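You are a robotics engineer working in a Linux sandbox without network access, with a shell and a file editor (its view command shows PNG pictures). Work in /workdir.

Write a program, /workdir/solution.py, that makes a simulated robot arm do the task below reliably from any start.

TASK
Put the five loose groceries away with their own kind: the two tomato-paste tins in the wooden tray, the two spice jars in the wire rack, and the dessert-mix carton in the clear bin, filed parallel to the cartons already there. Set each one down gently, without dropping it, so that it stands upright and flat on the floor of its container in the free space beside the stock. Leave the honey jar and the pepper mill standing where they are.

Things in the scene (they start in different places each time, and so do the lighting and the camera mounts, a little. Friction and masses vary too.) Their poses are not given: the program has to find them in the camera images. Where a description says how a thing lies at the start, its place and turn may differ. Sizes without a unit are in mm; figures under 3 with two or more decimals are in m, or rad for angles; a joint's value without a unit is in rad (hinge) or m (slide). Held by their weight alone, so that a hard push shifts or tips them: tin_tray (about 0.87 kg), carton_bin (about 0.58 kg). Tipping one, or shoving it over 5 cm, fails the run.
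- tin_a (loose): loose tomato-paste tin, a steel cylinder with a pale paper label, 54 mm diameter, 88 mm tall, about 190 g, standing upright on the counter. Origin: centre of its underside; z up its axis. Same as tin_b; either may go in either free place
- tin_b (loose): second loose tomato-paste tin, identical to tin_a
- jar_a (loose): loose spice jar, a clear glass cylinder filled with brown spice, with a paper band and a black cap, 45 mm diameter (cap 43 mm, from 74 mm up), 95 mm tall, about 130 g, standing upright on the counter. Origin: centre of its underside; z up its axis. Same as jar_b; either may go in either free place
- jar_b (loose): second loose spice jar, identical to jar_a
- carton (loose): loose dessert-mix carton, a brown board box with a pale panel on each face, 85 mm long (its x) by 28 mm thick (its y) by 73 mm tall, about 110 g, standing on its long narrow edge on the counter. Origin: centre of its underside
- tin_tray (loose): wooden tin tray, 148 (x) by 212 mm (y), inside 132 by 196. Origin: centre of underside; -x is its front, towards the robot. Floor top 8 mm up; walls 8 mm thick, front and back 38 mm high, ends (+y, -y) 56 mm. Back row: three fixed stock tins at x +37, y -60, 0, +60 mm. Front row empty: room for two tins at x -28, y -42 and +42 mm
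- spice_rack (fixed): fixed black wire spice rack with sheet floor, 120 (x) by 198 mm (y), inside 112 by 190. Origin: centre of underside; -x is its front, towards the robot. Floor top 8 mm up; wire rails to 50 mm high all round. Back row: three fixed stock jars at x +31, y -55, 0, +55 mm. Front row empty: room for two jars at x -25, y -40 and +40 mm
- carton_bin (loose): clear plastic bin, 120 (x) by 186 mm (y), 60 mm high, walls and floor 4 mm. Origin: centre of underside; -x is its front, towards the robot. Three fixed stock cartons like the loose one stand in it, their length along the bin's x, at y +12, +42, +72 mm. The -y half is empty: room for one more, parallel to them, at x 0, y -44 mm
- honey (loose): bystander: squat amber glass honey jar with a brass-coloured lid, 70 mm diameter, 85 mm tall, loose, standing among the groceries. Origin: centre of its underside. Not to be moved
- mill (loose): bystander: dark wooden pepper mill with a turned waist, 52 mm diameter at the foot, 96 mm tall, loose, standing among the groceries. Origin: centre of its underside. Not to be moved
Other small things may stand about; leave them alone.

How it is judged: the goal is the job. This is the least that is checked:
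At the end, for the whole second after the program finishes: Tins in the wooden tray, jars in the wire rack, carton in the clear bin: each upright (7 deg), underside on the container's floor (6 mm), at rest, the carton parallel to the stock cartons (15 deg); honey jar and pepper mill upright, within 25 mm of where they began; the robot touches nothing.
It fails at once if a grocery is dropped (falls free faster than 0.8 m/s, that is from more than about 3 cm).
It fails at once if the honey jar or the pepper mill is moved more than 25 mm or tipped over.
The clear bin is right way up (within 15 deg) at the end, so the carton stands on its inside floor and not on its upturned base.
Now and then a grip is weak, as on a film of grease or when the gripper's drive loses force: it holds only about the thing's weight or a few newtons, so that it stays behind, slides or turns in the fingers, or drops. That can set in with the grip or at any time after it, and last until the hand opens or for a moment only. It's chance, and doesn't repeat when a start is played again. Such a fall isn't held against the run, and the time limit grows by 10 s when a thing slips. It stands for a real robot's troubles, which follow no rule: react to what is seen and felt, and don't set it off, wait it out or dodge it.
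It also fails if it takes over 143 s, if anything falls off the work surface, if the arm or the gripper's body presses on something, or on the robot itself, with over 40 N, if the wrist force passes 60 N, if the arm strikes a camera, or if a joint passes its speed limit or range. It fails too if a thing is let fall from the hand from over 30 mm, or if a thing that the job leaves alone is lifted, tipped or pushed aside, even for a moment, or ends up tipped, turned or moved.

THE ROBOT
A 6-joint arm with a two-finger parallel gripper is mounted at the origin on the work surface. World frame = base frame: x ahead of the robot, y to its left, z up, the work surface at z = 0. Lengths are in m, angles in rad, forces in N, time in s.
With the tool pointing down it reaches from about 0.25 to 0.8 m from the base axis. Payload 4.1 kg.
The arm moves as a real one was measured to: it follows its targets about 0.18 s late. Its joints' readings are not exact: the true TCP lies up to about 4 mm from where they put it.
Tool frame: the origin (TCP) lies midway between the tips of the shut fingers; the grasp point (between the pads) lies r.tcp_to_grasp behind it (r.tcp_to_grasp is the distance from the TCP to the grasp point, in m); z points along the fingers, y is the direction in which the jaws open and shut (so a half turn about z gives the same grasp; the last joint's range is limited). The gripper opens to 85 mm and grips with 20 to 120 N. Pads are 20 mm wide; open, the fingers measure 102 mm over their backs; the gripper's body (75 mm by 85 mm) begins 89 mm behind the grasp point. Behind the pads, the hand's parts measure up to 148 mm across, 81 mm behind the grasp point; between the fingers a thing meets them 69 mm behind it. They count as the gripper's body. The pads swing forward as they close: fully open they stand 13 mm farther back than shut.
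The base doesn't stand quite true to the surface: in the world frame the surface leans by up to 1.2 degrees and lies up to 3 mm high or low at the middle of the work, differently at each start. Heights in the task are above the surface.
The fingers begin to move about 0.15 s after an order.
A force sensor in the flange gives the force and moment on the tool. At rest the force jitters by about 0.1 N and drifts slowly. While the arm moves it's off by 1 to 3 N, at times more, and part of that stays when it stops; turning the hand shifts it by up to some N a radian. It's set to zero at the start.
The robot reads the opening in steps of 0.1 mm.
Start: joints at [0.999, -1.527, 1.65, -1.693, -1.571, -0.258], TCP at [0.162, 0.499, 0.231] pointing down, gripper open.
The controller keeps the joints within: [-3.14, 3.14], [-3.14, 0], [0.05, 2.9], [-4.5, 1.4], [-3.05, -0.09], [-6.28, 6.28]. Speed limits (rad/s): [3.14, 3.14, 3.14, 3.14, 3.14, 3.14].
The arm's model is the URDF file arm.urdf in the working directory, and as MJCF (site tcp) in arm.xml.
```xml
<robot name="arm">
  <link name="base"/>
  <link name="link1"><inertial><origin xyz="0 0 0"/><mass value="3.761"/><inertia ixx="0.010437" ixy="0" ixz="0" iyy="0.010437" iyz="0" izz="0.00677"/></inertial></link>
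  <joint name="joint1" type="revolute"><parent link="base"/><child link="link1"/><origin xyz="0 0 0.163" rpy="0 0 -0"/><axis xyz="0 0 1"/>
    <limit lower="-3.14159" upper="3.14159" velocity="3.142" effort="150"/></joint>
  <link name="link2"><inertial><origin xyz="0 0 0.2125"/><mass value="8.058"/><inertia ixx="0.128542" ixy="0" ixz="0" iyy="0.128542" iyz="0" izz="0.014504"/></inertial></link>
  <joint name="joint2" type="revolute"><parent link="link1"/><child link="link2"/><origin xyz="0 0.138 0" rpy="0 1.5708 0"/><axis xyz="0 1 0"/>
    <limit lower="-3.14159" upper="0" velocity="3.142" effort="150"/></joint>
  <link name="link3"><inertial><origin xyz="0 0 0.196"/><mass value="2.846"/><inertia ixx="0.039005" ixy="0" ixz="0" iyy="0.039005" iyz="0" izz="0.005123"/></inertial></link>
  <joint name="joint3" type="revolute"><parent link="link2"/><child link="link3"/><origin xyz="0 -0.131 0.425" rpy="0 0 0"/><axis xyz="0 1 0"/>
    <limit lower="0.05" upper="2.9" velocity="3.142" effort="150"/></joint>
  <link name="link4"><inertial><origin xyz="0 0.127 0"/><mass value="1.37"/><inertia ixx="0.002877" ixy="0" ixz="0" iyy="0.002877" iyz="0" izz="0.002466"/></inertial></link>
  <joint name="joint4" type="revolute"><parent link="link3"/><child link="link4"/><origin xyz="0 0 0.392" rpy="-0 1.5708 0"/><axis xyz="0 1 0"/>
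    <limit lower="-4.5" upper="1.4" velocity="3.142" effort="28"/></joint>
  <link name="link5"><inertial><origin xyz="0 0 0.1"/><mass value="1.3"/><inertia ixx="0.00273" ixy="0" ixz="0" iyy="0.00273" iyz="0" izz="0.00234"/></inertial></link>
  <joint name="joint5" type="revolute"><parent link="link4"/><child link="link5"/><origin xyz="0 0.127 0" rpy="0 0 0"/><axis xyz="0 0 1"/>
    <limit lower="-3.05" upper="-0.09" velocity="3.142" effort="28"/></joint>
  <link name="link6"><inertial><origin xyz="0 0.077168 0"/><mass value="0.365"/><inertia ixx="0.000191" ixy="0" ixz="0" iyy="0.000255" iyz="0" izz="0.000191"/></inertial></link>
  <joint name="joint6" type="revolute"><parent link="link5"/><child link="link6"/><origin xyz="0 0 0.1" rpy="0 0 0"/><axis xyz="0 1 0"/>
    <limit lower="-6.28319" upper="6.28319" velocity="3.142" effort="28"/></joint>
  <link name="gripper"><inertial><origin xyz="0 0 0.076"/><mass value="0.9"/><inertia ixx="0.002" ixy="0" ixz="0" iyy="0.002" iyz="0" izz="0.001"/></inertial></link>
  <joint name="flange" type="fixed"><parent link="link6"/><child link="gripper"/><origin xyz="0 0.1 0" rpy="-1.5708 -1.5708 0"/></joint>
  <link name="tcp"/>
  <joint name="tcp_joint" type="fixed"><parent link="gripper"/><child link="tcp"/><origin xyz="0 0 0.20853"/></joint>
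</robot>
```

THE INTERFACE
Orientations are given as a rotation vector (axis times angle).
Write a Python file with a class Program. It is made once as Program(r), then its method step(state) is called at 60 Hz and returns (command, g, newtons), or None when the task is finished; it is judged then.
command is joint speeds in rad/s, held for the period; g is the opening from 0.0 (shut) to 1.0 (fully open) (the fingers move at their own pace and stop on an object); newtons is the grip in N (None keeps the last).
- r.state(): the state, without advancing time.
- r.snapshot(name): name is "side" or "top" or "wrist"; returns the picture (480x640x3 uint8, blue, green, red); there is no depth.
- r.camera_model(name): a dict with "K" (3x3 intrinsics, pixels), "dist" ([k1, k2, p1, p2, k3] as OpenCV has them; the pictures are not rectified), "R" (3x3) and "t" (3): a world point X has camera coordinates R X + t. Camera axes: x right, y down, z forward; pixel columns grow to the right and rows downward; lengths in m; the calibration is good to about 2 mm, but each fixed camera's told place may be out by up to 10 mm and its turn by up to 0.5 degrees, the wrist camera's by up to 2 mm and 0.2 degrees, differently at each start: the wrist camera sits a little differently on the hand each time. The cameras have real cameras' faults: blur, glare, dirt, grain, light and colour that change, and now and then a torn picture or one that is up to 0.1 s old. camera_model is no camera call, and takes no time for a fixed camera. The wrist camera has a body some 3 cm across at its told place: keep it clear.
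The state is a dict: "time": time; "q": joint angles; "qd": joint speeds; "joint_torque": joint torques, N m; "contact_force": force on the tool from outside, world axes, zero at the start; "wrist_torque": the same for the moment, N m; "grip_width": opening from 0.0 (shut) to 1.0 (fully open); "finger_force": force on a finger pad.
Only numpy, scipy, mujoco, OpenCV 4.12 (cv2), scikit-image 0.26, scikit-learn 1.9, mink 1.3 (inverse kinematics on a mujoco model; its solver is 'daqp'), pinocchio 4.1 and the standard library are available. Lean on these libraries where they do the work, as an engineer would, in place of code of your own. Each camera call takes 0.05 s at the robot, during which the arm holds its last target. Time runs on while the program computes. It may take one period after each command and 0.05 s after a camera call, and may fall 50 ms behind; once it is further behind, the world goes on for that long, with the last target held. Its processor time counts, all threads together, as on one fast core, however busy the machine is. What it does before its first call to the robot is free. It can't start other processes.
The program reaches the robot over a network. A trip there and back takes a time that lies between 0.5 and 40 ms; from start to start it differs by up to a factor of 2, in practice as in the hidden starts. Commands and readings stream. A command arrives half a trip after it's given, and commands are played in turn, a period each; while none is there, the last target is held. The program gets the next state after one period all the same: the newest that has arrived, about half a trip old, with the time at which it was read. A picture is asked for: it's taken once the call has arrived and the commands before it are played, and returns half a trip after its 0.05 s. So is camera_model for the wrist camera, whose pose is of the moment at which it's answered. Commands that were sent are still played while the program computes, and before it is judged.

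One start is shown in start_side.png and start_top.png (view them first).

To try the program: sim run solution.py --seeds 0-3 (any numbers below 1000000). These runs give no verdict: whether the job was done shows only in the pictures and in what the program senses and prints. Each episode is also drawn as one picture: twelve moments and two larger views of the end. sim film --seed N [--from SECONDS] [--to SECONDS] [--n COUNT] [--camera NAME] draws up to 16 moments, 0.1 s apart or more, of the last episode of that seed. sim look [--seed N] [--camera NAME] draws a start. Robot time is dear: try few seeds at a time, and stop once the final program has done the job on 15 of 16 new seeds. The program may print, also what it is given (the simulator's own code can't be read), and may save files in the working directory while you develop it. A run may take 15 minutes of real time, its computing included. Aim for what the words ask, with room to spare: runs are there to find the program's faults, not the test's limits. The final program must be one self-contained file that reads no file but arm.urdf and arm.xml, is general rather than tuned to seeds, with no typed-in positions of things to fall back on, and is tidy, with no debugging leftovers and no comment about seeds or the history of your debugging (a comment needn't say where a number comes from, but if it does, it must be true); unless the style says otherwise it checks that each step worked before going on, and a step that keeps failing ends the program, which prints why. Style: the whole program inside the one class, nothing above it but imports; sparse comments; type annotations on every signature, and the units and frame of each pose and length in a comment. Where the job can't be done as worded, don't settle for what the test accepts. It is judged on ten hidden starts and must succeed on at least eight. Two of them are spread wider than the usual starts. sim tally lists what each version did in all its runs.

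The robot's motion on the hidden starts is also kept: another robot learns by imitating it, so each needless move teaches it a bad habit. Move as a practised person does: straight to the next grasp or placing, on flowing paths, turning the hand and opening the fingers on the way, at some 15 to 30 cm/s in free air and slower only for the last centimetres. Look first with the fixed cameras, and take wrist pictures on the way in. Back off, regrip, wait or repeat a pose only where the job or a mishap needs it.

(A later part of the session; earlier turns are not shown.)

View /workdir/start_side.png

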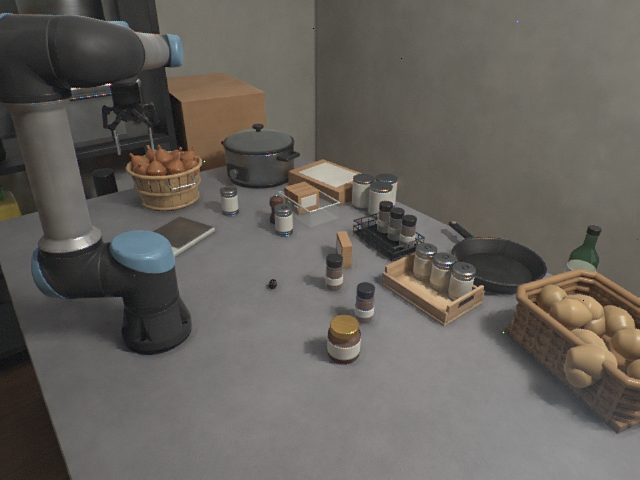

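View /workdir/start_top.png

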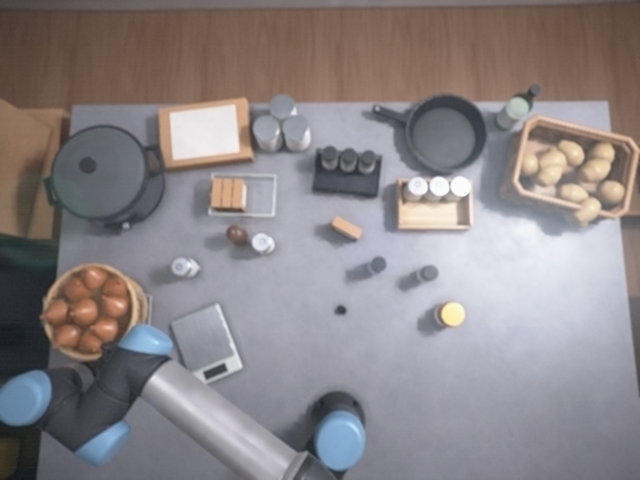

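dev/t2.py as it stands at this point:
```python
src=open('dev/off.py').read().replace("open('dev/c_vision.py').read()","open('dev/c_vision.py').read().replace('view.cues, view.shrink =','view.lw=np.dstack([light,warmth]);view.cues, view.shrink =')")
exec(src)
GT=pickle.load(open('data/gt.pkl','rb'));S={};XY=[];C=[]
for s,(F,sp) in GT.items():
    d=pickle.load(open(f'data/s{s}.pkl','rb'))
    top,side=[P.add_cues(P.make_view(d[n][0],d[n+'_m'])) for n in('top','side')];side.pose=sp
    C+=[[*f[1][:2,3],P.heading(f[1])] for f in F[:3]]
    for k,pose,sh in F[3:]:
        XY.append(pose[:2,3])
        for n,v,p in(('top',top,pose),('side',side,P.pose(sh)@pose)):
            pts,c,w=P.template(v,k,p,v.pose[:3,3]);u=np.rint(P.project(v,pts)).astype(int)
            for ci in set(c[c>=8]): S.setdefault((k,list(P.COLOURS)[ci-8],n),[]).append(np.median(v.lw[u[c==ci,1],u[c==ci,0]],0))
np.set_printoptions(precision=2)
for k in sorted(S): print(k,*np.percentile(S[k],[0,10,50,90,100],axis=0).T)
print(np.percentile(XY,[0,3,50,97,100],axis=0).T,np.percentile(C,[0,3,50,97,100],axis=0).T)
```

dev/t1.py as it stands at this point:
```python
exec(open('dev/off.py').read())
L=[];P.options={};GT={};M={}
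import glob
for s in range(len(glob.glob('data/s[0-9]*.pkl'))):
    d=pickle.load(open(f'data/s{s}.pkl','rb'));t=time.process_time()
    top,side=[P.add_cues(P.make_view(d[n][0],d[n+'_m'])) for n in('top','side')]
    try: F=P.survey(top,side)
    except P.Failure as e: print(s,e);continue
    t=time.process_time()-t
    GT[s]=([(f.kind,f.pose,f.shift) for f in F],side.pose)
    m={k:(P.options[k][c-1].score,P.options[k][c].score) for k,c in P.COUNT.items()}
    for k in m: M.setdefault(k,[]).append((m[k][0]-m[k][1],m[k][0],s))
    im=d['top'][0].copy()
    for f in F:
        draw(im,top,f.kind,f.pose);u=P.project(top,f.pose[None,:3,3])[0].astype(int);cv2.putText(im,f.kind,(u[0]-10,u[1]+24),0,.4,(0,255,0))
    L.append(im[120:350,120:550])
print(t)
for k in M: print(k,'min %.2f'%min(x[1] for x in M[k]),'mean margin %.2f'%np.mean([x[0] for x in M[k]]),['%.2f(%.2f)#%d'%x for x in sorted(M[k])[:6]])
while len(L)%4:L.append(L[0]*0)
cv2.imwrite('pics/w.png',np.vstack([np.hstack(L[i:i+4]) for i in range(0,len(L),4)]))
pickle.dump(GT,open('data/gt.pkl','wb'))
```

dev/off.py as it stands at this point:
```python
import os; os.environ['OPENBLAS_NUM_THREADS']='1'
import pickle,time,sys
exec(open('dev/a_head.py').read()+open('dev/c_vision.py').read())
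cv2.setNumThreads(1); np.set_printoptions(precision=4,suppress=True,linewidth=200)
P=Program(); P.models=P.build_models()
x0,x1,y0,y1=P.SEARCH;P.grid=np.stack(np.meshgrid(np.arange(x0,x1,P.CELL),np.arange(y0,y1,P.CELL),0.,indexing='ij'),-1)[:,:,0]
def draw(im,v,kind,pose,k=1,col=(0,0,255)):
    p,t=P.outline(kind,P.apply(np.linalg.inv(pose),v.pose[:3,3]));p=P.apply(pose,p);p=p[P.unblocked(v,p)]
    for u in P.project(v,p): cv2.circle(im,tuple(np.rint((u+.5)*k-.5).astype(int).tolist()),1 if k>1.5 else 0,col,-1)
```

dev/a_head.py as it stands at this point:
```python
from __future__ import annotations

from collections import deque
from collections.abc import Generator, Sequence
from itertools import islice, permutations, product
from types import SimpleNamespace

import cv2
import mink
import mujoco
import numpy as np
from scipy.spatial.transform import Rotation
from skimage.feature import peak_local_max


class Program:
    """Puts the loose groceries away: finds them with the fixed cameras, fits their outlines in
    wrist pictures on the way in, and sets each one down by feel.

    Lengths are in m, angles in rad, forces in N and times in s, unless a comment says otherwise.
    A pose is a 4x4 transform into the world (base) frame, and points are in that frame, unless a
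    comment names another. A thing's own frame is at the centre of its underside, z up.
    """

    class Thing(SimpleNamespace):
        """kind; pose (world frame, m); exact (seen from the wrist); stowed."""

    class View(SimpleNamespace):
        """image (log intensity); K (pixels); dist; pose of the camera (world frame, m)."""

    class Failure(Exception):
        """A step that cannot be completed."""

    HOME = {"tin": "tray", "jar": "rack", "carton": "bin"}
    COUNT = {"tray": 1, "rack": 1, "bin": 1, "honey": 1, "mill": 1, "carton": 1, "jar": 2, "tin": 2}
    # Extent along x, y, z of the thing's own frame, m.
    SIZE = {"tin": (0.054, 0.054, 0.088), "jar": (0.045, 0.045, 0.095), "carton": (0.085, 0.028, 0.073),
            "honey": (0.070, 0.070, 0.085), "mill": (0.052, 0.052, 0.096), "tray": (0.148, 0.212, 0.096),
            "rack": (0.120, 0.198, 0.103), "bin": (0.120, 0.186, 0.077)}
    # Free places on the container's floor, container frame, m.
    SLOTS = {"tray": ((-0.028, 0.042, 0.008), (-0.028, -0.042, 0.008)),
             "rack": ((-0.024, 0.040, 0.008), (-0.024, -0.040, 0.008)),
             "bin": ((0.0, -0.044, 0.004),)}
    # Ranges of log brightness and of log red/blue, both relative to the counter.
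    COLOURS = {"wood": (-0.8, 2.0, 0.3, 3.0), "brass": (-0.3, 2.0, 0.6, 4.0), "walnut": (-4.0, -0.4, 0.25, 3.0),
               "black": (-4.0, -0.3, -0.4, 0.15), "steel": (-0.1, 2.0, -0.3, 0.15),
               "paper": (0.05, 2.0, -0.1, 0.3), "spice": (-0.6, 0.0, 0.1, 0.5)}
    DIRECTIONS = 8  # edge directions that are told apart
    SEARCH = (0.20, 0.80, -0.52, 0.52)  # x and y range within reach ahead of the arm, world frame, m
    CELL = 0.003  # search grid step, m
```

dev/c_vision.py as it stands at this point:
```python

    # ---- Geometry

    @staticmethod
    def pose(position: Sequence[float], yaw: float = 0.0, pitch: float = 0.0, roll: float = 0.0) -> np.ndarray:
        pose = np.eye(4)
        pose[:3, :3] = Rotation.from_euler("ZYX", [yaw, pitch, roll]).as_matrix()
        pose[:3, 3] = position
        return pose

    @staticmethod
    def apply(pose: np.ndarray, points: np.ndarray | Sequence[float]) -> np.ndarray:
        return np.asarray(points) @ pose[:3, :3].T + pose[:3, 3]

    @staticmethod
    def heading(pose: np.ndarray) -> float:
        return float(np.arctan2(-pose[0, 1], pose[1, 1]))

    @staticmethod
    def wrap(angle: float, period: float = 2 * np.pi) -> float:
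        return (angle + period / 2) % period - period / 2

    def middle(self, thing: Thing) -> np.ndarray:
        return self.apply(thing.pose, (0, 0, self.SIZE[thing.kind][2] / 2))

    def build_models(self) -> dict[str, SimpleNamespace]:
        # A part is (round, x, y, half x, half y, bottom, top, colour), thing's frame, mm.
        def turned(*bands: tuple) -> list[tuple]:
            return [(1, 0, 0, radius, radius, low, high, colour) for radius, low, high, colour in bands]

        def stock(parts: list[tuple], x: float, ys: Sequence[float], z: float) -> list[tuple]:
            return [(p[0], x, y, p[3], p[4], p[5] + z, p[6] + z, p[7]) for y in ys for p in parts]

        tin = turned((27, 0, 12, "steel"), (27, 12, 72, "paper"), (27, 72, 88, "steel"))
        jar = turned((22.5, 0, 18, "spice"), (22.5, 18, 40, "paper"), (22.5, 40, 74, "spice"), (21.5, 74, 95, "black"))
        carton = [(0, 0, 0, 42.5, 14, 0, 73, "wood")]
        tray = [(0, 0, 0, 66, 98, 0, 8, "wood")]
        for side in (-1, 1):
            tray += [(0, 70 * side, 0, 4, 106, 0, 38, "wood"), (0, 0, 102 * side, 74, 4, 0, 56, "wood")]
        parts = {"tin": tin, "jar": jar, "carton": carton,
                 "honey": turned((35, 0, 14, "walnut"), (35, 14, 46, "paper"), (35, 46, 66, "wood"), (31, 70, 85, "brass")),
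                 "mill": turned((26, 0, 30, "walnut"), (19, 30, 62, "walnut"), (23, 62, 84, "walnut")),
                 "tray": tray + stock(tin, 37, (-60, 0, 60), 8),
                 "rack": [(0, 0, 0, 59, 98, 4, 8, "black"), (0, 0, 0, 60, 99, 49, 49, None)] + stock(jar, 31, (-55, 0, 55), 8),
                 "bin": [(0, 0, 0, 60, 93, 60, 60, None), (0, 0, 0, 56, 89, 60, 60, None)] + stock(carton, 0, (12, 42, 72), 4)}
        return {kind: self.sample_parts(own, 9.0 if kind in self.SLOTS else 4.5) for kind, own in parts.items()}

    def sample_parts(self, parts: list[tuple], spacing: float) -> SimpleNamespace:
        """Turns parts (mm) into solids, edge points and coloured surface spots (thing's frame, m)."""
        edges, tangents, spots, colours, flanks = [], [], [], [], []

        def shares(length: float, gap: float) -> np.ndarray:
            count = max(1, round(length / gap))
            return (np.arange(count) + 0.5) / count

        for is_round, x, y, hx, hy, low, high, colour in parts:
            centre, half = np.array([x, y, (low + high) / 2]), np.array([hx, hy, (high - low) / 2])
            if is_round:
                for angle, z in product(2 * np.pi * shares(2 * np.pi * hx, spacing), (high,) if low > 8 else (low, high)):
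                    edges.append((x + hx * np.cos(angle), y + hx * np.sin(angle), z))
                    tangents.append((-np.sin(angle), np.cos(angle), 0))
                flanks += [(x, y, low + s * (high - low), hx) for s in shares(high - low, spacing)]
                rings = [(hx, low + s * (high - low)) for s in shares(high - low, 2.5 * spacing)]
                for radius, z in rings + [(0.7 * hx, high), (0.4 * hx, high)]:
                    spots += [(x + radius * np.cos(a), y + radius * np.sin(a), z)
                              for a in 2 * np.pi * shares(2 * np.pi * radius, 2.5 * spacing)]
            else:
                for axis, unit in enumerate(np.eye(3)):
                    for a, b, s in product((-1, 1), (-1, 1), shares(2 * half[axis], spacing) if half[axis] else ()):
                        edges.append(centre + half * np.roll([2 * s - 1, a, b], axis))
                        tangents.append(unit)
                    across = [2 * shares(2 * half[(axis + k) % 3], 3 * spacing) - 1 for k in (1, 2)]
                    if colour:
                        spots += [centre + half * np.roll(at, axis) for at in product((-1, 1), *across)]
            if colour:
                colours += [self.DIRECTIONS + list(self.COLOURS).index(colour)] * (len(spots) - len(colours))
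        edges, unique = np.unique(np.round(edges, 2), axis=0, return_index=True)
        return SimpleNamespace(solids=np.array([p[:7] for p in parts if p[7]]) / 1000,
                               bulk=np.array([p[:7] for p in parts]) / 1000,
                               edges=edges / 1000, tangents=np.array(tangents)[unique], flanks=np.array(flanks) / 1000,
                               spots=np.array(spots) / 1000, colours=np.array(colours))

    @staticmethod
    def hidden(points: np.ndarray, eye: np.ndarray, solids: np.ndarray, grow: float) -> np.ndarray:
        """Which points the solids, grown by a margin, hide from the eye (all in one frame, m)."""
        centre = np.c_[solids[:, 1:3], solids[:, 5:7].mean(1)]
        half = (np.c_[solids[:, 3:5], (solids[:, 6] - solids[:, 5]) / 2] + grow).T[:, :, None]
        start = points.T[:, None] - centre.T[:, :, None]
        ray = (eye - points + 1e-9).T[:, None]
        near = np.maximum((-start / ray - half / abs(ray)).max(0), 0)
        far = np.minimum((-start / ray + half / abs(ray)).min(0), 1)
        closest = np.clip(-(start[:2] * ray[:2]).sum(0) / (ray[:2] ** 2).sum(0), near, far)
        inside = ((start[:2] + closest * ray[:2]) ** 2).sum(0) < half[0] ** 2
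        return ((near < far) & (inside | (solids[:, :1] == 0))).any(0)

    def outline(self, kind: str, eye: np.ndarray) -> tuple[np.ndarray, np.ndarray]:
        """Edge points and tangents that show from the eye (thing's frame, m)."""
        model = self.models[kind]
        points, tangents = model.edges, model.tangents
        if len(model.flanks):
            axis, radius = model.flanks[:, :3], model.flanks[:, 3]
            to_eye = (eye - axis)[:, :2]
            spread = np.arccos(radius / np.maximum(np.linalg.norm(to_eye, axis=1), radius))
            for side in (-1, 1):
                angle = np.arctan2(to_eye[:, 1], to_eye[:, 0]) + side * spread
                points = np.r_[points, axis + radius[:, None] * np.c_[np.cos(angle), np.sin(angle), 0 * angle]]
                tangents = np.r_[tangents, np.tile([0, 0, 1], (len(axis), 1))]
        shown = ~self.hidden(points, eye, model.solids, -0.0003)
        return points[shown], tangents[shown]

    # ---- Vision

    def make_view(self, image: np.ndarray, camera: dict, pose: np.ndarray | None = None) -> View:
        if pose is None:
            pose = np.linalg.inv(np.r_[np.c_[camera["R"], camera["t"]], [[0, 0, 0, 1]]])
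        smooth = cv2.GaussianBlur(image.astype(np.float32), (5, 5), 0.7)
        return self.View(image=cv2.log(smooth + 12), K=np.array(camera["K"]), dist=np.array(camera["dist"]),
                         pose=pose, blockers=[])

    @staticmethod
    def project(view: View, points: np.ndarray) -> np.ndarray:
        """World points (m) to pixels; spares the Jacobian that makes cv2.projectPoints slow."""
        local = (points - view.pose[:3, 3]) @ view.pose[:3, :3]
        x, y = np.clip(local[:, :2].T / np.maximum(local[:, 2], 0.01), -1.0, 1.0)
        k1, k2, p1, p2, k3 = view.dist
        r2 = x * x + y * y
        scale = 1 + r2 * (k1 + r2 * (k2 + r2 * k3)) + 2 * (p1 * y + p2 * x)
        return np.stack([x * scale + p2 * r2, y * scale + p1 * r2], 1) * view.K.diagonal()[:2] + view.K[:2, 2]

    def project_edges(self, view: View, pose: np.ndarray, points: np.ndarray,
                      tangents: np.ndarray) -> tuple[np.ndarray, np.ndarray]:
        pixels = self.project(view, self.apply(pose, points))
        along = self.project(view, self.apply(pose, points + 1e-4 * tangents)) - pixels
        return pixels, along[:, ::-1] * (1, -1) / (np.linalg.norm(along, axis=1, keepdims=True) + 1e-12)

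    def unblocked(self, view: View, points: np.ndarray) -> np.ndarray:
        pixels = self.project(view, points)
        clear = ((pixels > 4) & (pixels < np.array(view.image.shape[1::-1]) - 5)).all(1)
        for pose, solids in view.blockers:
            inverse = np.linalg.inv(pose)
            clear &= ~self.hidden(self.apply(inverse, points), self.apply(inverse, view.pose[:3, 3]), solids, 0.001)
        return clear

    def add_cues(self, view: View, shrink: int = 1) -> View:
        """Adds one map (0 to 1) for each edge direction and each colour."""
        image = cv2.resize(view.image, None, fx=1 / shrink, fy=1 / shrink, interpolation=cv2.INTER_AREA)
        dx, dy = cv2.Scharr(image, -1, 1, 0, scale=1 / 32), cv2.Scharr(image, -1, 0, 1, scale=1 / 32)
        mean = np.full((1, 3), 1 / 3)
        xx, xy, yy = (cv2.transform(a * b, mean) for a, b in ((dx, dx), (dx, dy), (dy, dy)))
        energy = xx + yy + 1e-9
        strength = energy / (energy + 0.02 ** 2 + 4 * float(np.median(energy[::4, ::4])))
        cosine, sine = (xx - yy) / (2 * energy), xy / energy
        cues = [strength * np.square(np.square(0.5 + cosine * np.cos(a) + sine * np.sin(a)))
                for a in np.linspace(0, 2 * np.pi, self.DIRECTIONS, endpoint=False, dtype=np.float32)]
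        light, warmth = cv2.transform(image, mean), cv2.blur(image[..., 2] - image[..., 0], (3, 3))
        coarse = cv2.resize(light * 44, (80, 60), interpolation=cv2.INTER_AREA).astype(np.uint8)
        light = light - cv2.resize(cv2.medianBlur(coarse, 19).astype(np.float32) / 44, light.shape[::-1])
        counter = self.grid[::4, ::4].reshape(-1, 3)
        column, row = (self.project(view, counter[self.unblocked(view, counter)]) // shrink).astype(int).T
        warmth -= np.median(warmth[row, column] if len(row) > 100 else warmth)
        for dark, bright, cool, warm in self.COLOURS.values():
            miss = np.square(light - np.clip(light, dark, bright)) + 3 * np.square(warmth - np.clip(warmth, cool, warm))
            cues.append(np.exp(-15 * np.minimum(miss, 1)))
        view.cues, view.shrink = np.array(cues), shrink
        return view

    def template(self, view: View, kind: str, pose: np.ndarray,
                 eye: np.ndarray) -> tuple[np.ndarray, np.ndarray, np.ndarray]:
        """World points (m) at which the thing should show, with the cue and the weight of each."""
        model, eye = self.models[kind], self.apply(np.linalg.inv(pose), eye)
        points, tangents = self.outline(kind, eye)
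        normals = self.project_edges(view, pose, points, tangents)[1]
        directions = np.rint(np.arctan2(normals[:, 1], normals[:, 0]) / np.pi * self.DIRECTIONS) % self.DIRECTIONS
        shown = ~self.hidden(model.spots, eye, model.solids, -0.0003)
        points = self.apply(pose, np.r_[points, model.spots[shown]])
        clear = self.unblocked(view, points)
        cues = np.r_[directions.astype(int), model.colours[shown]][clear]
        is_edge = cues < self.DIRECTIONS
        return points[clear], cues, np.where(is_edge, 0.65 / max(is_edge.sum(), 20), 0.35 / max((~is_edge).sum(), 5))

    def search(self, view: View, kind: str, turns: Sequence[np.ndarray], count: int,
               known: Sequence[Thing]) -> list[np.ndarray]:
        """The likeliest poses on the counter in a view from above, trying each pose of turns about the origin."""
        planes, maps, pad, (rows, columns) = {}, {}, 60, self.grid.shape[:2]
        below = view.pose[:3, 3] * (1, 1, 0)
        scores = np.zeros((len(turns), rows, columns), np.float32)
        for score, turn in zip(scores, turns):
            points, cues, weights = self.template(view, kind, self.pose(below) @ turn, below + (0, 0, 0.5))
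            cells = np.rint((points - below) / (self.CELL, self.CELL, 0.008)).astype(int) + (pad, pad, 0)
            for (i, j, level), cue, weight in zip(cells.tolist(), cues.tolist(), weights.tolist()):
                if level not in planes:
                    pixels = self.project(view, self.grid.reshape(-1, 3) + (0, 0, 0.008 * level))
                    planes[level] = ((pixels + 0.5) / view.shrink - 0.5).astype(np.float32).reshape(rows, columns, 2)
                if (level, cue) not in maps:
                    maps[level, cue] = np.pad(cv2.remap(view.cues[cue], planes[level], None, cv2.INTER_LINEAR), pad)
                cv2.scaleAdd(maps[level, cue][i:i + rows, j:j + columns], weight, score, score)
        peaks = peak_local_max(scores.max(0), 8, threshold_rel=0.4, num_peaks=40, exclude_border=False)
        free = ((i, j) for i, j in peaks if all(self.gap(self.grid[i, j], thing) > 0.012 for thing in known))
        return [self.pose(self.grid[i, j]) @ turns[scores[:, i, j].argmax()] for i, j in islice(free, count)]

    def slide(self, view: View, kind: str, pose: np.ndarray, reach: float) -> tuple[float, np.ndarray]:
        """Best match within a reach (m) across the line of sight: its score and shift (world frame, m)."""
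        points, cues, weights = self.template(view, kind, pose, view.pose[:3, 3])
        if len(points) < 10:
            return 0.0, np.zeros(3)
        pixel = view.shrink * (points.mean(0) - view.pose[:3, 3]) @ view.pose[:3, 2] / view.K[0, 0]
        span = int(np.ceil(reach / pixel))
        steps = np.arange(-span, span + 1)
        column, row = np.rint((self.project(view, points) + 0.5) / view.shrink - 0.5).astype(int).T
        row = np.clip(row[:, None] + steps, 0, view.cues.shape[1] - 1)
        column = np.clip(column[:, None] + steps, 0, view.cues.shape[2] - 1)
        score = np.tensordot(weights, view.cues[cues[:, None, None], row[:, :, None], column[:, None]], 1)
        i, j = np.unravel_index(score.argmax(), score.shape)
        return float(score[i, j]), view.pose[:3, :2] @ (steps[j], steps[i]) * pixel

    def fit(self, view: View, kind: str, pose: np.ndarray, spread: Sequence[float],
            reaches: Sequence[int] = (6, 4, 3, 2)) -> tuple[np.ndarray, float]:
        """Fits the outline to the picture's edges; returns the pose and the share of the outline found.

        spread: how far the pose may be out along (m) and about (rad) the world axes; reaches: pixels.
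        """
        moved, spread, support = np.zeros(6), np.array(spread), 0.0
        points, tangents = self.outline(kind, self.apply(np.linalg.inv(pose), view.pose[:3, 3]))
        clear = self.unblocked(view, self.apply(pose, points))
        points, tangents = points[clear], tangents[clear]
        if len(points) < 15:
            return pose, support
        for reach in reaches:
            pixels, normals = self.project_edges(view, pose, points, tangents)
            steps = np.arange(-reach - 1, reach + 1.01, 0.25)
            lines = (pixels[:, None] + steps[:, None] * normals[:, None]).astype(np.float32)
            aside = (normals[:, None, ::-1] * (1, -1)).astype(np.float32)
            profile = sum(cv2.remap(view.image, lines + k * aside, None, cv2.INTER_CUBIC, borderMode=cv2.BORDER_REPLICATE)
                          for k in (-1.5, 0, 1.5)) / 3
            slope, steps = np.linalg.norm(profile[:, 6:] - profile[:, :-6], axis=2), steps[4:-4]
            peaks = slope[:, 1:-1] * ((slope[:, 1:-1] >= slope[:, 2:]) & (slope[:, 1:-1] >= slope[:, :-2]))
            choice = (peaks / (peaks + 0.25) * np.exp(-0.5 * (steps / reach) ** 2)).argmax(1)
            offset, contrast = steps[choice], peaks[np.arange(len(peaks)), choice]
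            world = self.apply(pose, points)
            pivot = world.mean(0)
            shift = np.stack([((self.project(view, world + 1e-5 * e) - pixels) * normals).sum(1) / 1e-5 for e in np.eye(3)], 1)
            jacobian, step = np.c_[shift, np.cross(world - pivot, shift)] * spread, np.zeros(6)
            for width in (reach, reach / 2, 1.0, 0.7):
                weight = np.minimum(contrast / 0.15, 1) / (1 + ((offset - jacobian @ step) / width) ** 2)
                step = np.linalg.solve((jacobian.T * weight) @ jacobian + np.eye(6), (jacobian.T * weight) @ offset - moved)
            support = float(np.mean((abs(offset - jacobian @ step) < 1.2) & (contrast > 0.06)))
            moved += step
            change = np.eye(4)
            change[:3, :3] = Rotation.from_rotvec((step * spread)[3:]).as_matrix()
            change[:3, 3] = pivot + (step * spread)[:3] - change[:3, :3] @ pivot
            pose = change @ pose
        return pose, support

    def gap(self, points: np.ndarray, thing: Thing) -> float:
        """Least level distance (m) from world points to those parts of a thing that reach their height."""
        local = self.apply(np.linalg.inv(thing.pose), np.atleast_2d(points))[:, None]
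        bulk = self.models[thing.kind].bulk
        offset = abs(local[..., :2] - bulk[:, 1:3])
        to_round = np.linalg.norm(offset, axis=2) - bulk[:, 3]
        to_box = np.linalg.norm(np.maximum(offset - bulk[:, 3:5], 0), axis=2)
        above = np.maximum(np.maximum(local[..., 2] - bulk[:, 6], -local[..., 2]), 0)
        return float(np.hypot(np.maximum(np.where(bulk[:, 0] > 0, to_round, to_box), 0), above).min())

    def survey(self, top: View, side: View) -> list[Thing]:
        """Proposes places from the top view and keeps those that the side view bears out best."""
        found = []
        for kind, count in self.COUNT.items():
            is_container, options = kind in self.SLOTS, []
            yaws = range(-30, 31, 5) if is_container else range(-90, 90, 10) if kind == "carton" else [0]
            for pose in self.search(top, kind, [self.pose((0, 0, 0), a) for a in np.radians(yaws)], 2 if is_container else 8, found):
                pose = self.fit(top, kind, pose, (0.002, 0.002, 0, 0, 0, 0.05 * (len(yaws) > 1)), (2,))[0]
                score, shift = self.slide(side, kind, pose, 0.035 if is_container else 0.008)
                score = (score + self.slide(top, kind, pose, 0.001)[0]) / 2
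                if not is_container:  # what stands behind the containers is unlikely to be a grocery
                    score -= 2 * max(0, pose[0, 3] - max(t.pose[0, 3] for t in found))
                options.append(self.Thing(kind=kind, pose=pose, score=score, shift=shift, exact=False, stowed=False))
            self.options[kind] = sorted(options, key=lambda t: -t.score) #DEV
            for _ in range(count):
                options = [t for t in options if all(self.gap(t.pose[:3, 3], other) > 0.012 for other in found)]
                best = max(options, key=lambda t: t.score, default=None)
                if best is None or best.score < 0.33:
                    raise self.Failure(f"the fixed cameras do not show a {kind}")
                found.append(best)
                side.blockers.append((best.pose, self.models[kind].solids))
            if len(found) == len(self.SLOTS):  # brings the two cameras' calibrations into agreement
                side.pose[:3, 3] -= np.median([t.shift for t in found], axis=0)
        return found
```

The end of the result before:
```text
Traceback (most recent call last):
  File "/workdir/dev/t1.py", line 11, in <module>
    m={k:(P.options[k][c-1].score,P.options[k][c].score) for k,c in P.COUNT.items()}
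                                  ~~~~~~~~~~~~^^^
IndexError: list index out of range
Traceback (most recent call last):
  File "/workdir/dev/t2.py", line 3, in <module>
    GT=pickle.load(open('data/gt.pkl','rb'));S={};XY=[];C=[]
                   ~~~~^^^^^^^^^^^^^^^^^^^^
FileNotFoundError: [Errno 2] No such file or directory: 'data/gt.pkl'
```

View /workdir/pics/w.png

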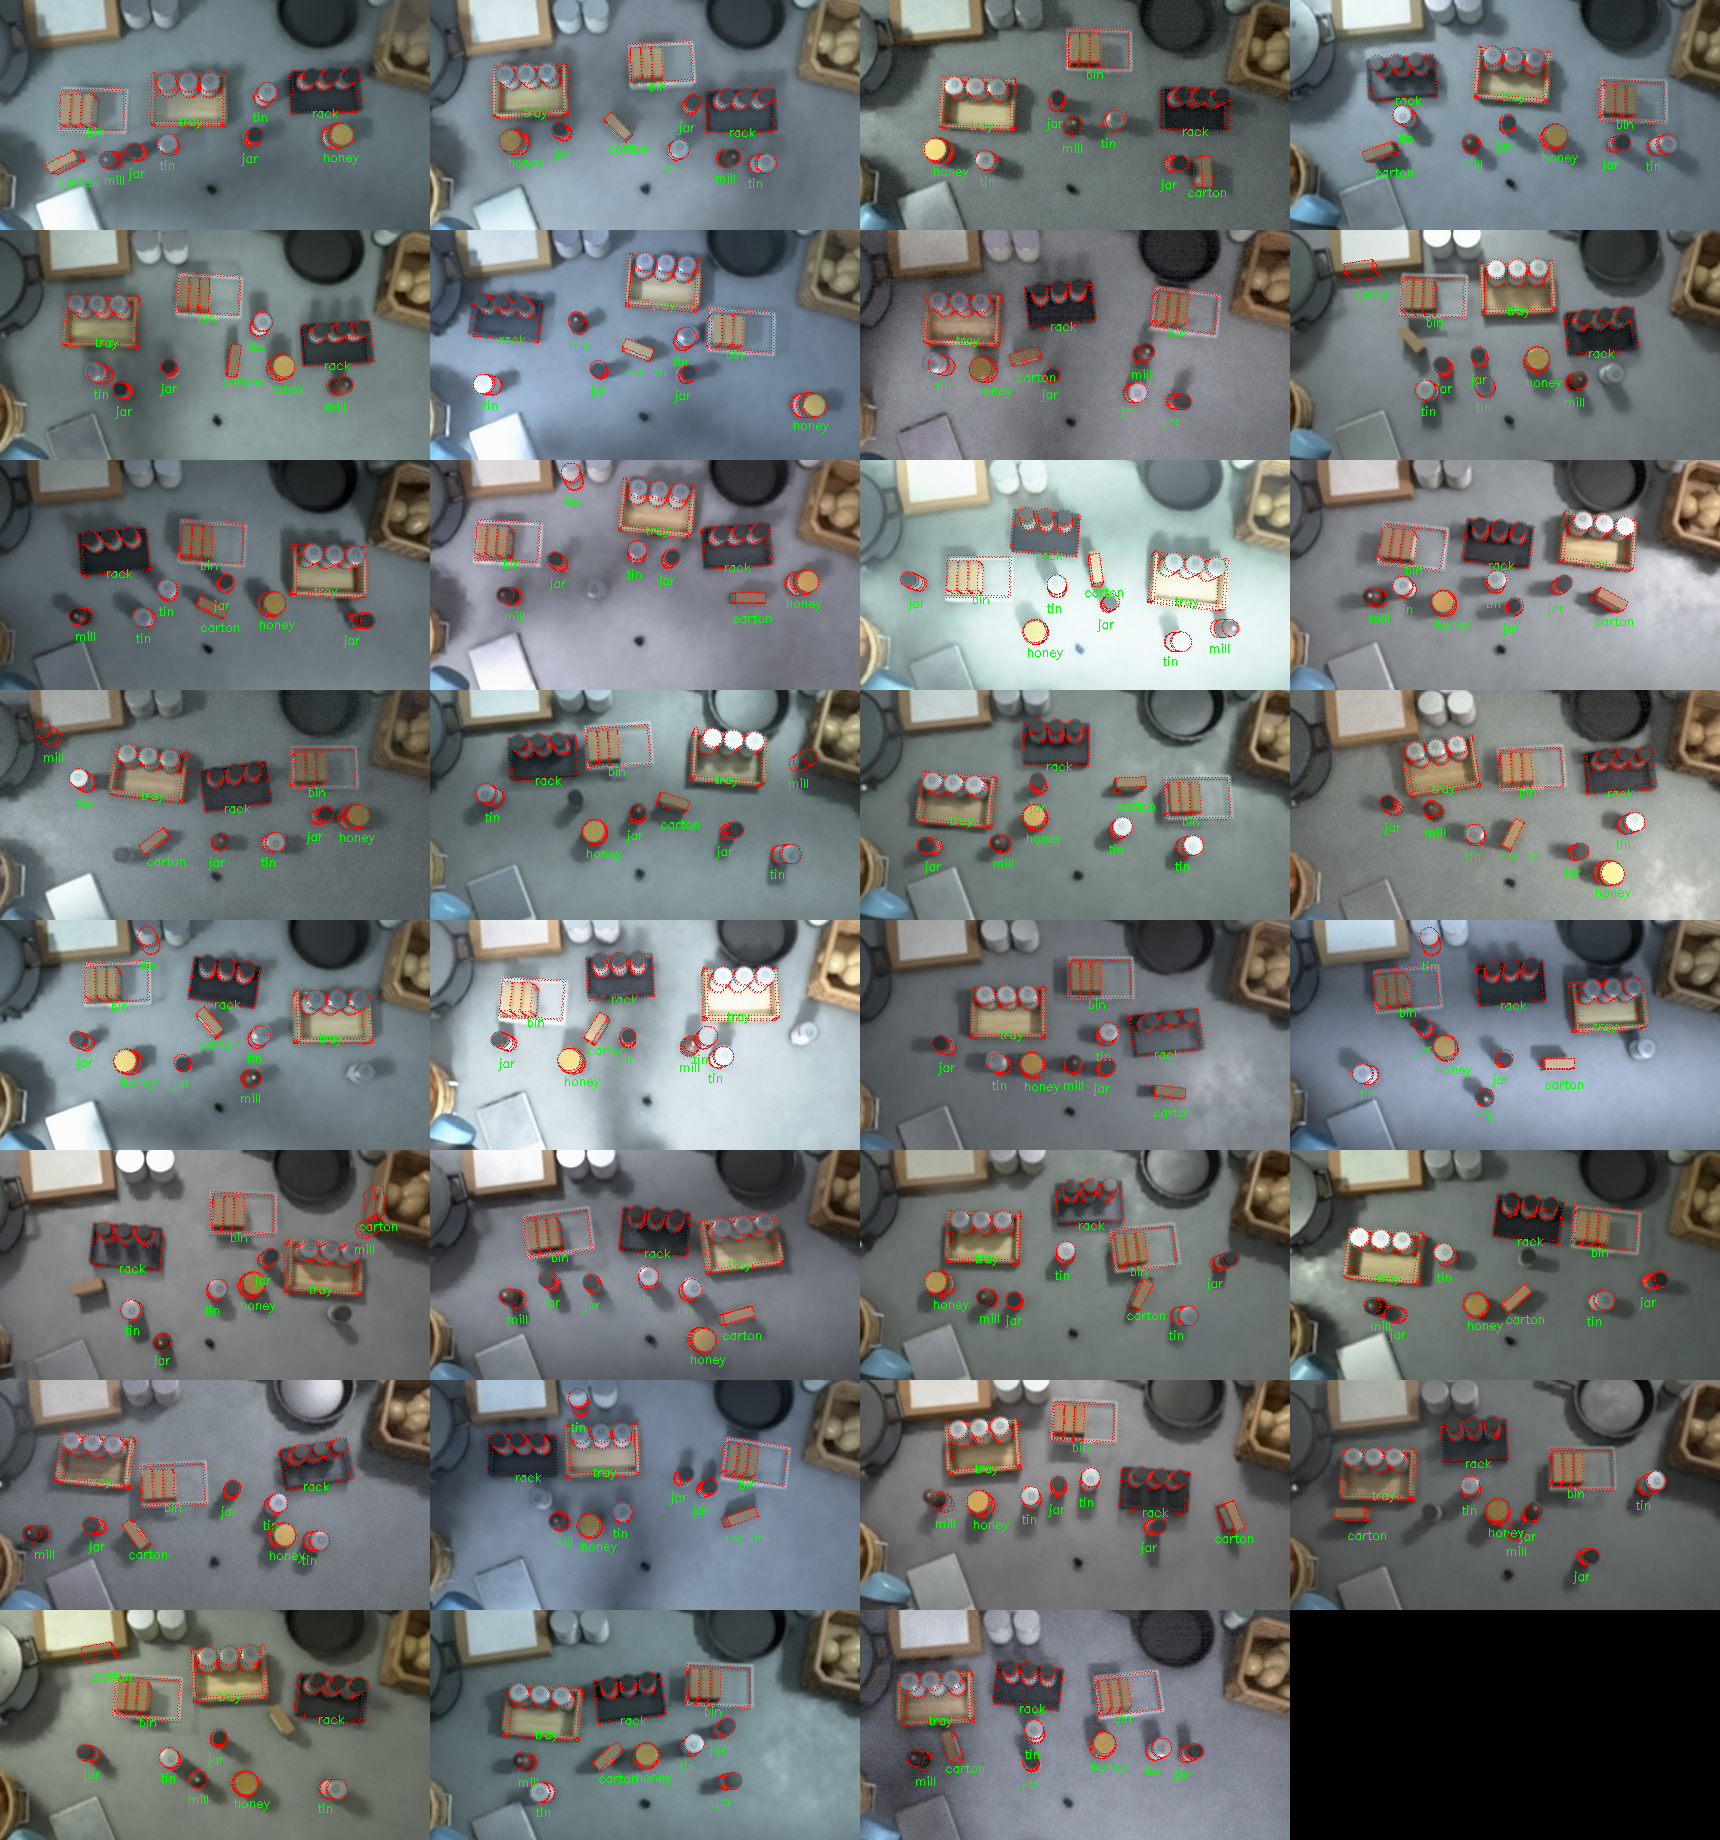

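```bash
cd /workdir; sed -i 's/P.options\[k\]\[c\].score)/P.options[k][c].score if len(P.options[k])>c else .2)/' dev/t1.py; python3 dev/t1.py && python3 dev/t2.py
```

```text
2.051975713999994
tray min 0.53 mean margin 0.15 ['0.08(0.55)#6', '0.08(0.61)#2', '0.08(0.64)#24', '0.10(0.60)#25', '0.10(0.57)#4', '0.10(0.64)#12']
rack min 0.56 mean margin 0.13 ['0.05(0.57)#23', '0.08(0.59)#14', '0.08(0.56)#21', '0.09(0.65)#26', '0.09(0.67)#12', '0.09(0.66)#5']
bin min 0.43 mean margin 0.22 ['0.02(0.43)#9', '0.17(0.60)#1', '0.17(0.58)#6', '0.18(0.52)#11', '0.18(0.57)#18', '0.19(0.57)#2']
honey min 0.49 mean margin 0.27 ['0.17(0.52)#11', '0.21(0.54)#8', '0.22(0.49)#9', '0.22(0.53)#3', '0.23(0.57)#22', '0.23(0.55)#1']
mill min 0.39 mean margin 0.20 ['0.03(0.42)#27', '0.08(0.48)#29', '0.08(0.39)#9', '0.12(0.48)#0', '0.15(0.47)#11', '0.16(0.55)#6']
carton min 0.49 mean margin 0.23 ['0.03(0.54)#7', '0.09(0.49)#9', '0.11(0.55)#21', '0.11(0.61)#5', '0.11(0.61)#27', '0.12(0.55)#29']
jar min 0.48 mean margin 0.14 ['0.00(0.61)#24', '0.01(0.56)#28', '0.01(0.48)#21', '0.03(0.51)#15', '0.07(0.60)#2', '0.08(0.61)#26']
tin min 0.44 mean margin 0.14 ['0.00(0.44)#17', '0.01(0.46)#18', '0.02(0.53)#10', '0.04(0.47)#11', '0.05(0.59)#5', '0.06(0.49)#7']
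('carton', 'wood', 'side') [-0.51 -0.38 -0.14 -0.03  0.2 ] [0.1  0.18 0.31 0.35 0.37]
('carton', 'wood', 'top') [-0.44 -0.39 -0.09  0.09  0.17] [0.15 0.2  0.25 0.28 0.37]
('honey', 'brass', 'side') [-0.45 -0.32 -0.07  0.44  0.62] [0.12 0.29 0.54 0.66 0.67]
('honey', 'brass', 'top') [-0.17 -0.1   0.05  0.23  0.43] [0.33 0.48 0.61 0.64 0.65]
('honey', 'paper', 'side') [-0.32 -0.21  0.05  0.22  0.28] [0.   0.01 0.04 0.08 0.09]
('honey', 'paper', 'top') [-0.45 -0.38 -0.14  0.09  0.2 ] [0.1  0.1  0.15 0.19 0.44]
('honey', 'walnut', 'side') [-0.9  -0.79 -0.62 -0.43 -0.21] [0.01 0.08 0.15 0.21 0.23]
('honey', 'walnut', 'top') [-0.5  -0.41 -0.13  0.06  0.14] [0.03 0.05 0.09 0.15 0.41]
('honey', 'wood', 'side') [-0.45 -0.39 -0.29 -0.17 -0.07] [0.08 0.13 0.18 0.31 0.37]
('honey', 'wood', 'top') [-0.6  -0.36 -0.18 -0.01  0.08] [0.12 0.19 0.22 0.31 0.37]
('jar', 'black', 'side') [-0.82 -0.63 -0.48 -0.07  0.34] [-0.06 -0.03  0.01  0.06  0.18]
('jar', 'black', 'top') [-0.7  -0.61 -0.5  -0.36 -0.28] [-0.07 -0.02  0.01  0.03  0.04]
('jar', 'paper', 'side') [-0.72 -0.18  0.    0.17  0.41] [-0.03  0.    0.04  0.08  0.66]
('jar', 'paper', 'top') [-0.45 -0.34 -0.14  0.05  0.17] [-0.02 -0.01  0.02  0.04  0.07]
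('jar', 'spice', 'side') [-0.58 -0.44 -0.28 -0.16  0.02] [-0.03  0.02  0.07  0.1   0.31]
('jar', 'spice', 'top') [-0.46 -0.34 -0.18 -0.04  0.03] [-0.03 -0.    0.02  0.04  0.06]
('mill', 'walnut', 'side') [-0.79 -0.64 -0.55 -0.35 -0.3 ] [0.02 0.1  0.22 0.32 0.34]
('mill', 'walnut', 'top') [-0.74 -0.6  -0.44 -0.31 -0.2 ] [0.02 0.04 0.13 0.2  0.23]
('tin', 'paper', 'side') [-0.24 -0.19 -0.02  0.2   0.41] [-0.01  0.01  0.04  0.08  0.35]
('tin', 'paper', 'top') [-0.36 -0.2  -0.07  0.14  0.33] [-0.02 -0.01  0.01  0.03  0.05]
('tin', 'steel', 'side') [-0.45 -0.19 -0.02  0.36  0.62] [-0.07 -0.04 -0.01  0.02  0.04]
('tin', 'steel', 'top') [-0.15 -0.    0.15  0.37  0.51] [-0.04 -0.02  0.    0.03  0.15]
[[ 0.28  0.33  0.44  0.56  0.6 ]
 [-0.48 -0.43  0.01  0.42  0.49]] [[ 0.5   0.52  0.6   0.69  0.72]
 [-0.38 -0.36 -0.02  0.38  0.39]
 [-0.16 -0.15 -0.01  0.11  0.16]]
```

```bash
cd /workdir; python3 - <<'E'
import re
s=open('dev/a_head.py').read()
i=s.index('    COLOURS');j=s.index('    DIRECTIONS')
s=s[:i]+'''    COLOURS = {"wood": (-0.6, 2.0, 0.2, 2.0), "brass": (-0.3, 2.0, 0.42, 3.0), "walnut": (-3.0, -0.35, 0.12, 2.0),
               "black": (-3.0, -0.4, -0.1, 0.04), "steel": (0.0, 2.0, -0.1, 0.02),
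               "paper": (0.0, 2.0, 0.02, 0.12), "spice": (-0.45, -0.15, 0.04, 0.15)}
'''+s[j:]
s=s.replace('(0.20, 0.80, -0.52, 0.52)','(0.18, 0.86, -0.60, 0.60)').replace('CELL = 0.003','CELL = 0.004')
open('dev/a_head.py','w').write(s)
s=open('dev/c_vision.py').read().replace('+ 3 * np.square(warmth','+ 15 * np.square(warmth').replace('{}, {}, 60,','{}, {}, 40,').replace('scores.max(0), 8,','scores.max(0), 6,').replace('num_peaks=40','num_peaks=60')
open('dev/c_vision.py','w').write(s)
E
python3 dev/t1.py; python3 -c "
import pickle,numpy as np,cv2
d=pickle.load(open('data/s1.pkl','rb'));im=d['top'][0];print(im[185,337],im[300,337],im.dtype,cv2.log(np.float32([[10,100]])))"
```

View /workdir/pics/w.png

```text
9 the fixed cameras do not show a tin
1.9181146769999984
tray min 0.49 mean margin 0.14 ['0.07(0.55)#2', '0.08(0.49)#6', '0.10(0.60)#24', '0.10(0.57)#13', '0.10(0.56)#25', '0.10(0.60)#12']
rack min 0.53 mean margin 0.13 ['0.05(0.53)#23', '0.08(0.64)#12', '0.08(0.64)#13', '0.08(0.55)#14', '0.10(0.64)#24', '0.10(0.63)#5']
bin min 0.54 mean margin 0.12 ['0.04(0.56)#8', '0.05(0.59)#2', '0.06(0.59)#17', '0.07(0.61)#1', '0.07(0.59)#13', '0.08(0.58)#25']
honey min 0.55 mean margin 0.24 ['0.18(0.58)#2', '0.18(0.60)#1', '0.19(0.59)#7', '0.20(0.59)#15', '0.20(0.61)#27', '0.20(0.56)#6']
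mill min 0.48 mean margin 0.23 ['0.04(0.48)#27', '0.11(0.50)#0', '0.12(0.61)#22', '0.16(0.61)#19', '0.16(0.60)#14', '0.18(0.51)#11']
carton min 0.38 mean margin 0.11 ['0.01(0.55)#14', '0.01(0.38)#15', '0.02(0.60)#31', '0.03(0.44)#10', '0.03(0.50)#6', '0.04(0.63)#5']
jar min 0.47 mean margin 0.16 ['0.01(0.53)#28', '0.02(0.47)#21', '0.05(0.49)#15', '0.06(0.57)#24', '0.06(0.58)#2', '0.10(0.59)#14']
tin min 0.38 mean margin 0.20 ['0.05(0.47)#10', '0.09(0.39)#17', '0.09(0.60)#0', '0.11(0.54)#2', '0.11(0.63)#5', '0.12(0.53)#25']
[116 145 164] [169 157 139] uint8 [[2.3025851 4.6051702]]
```

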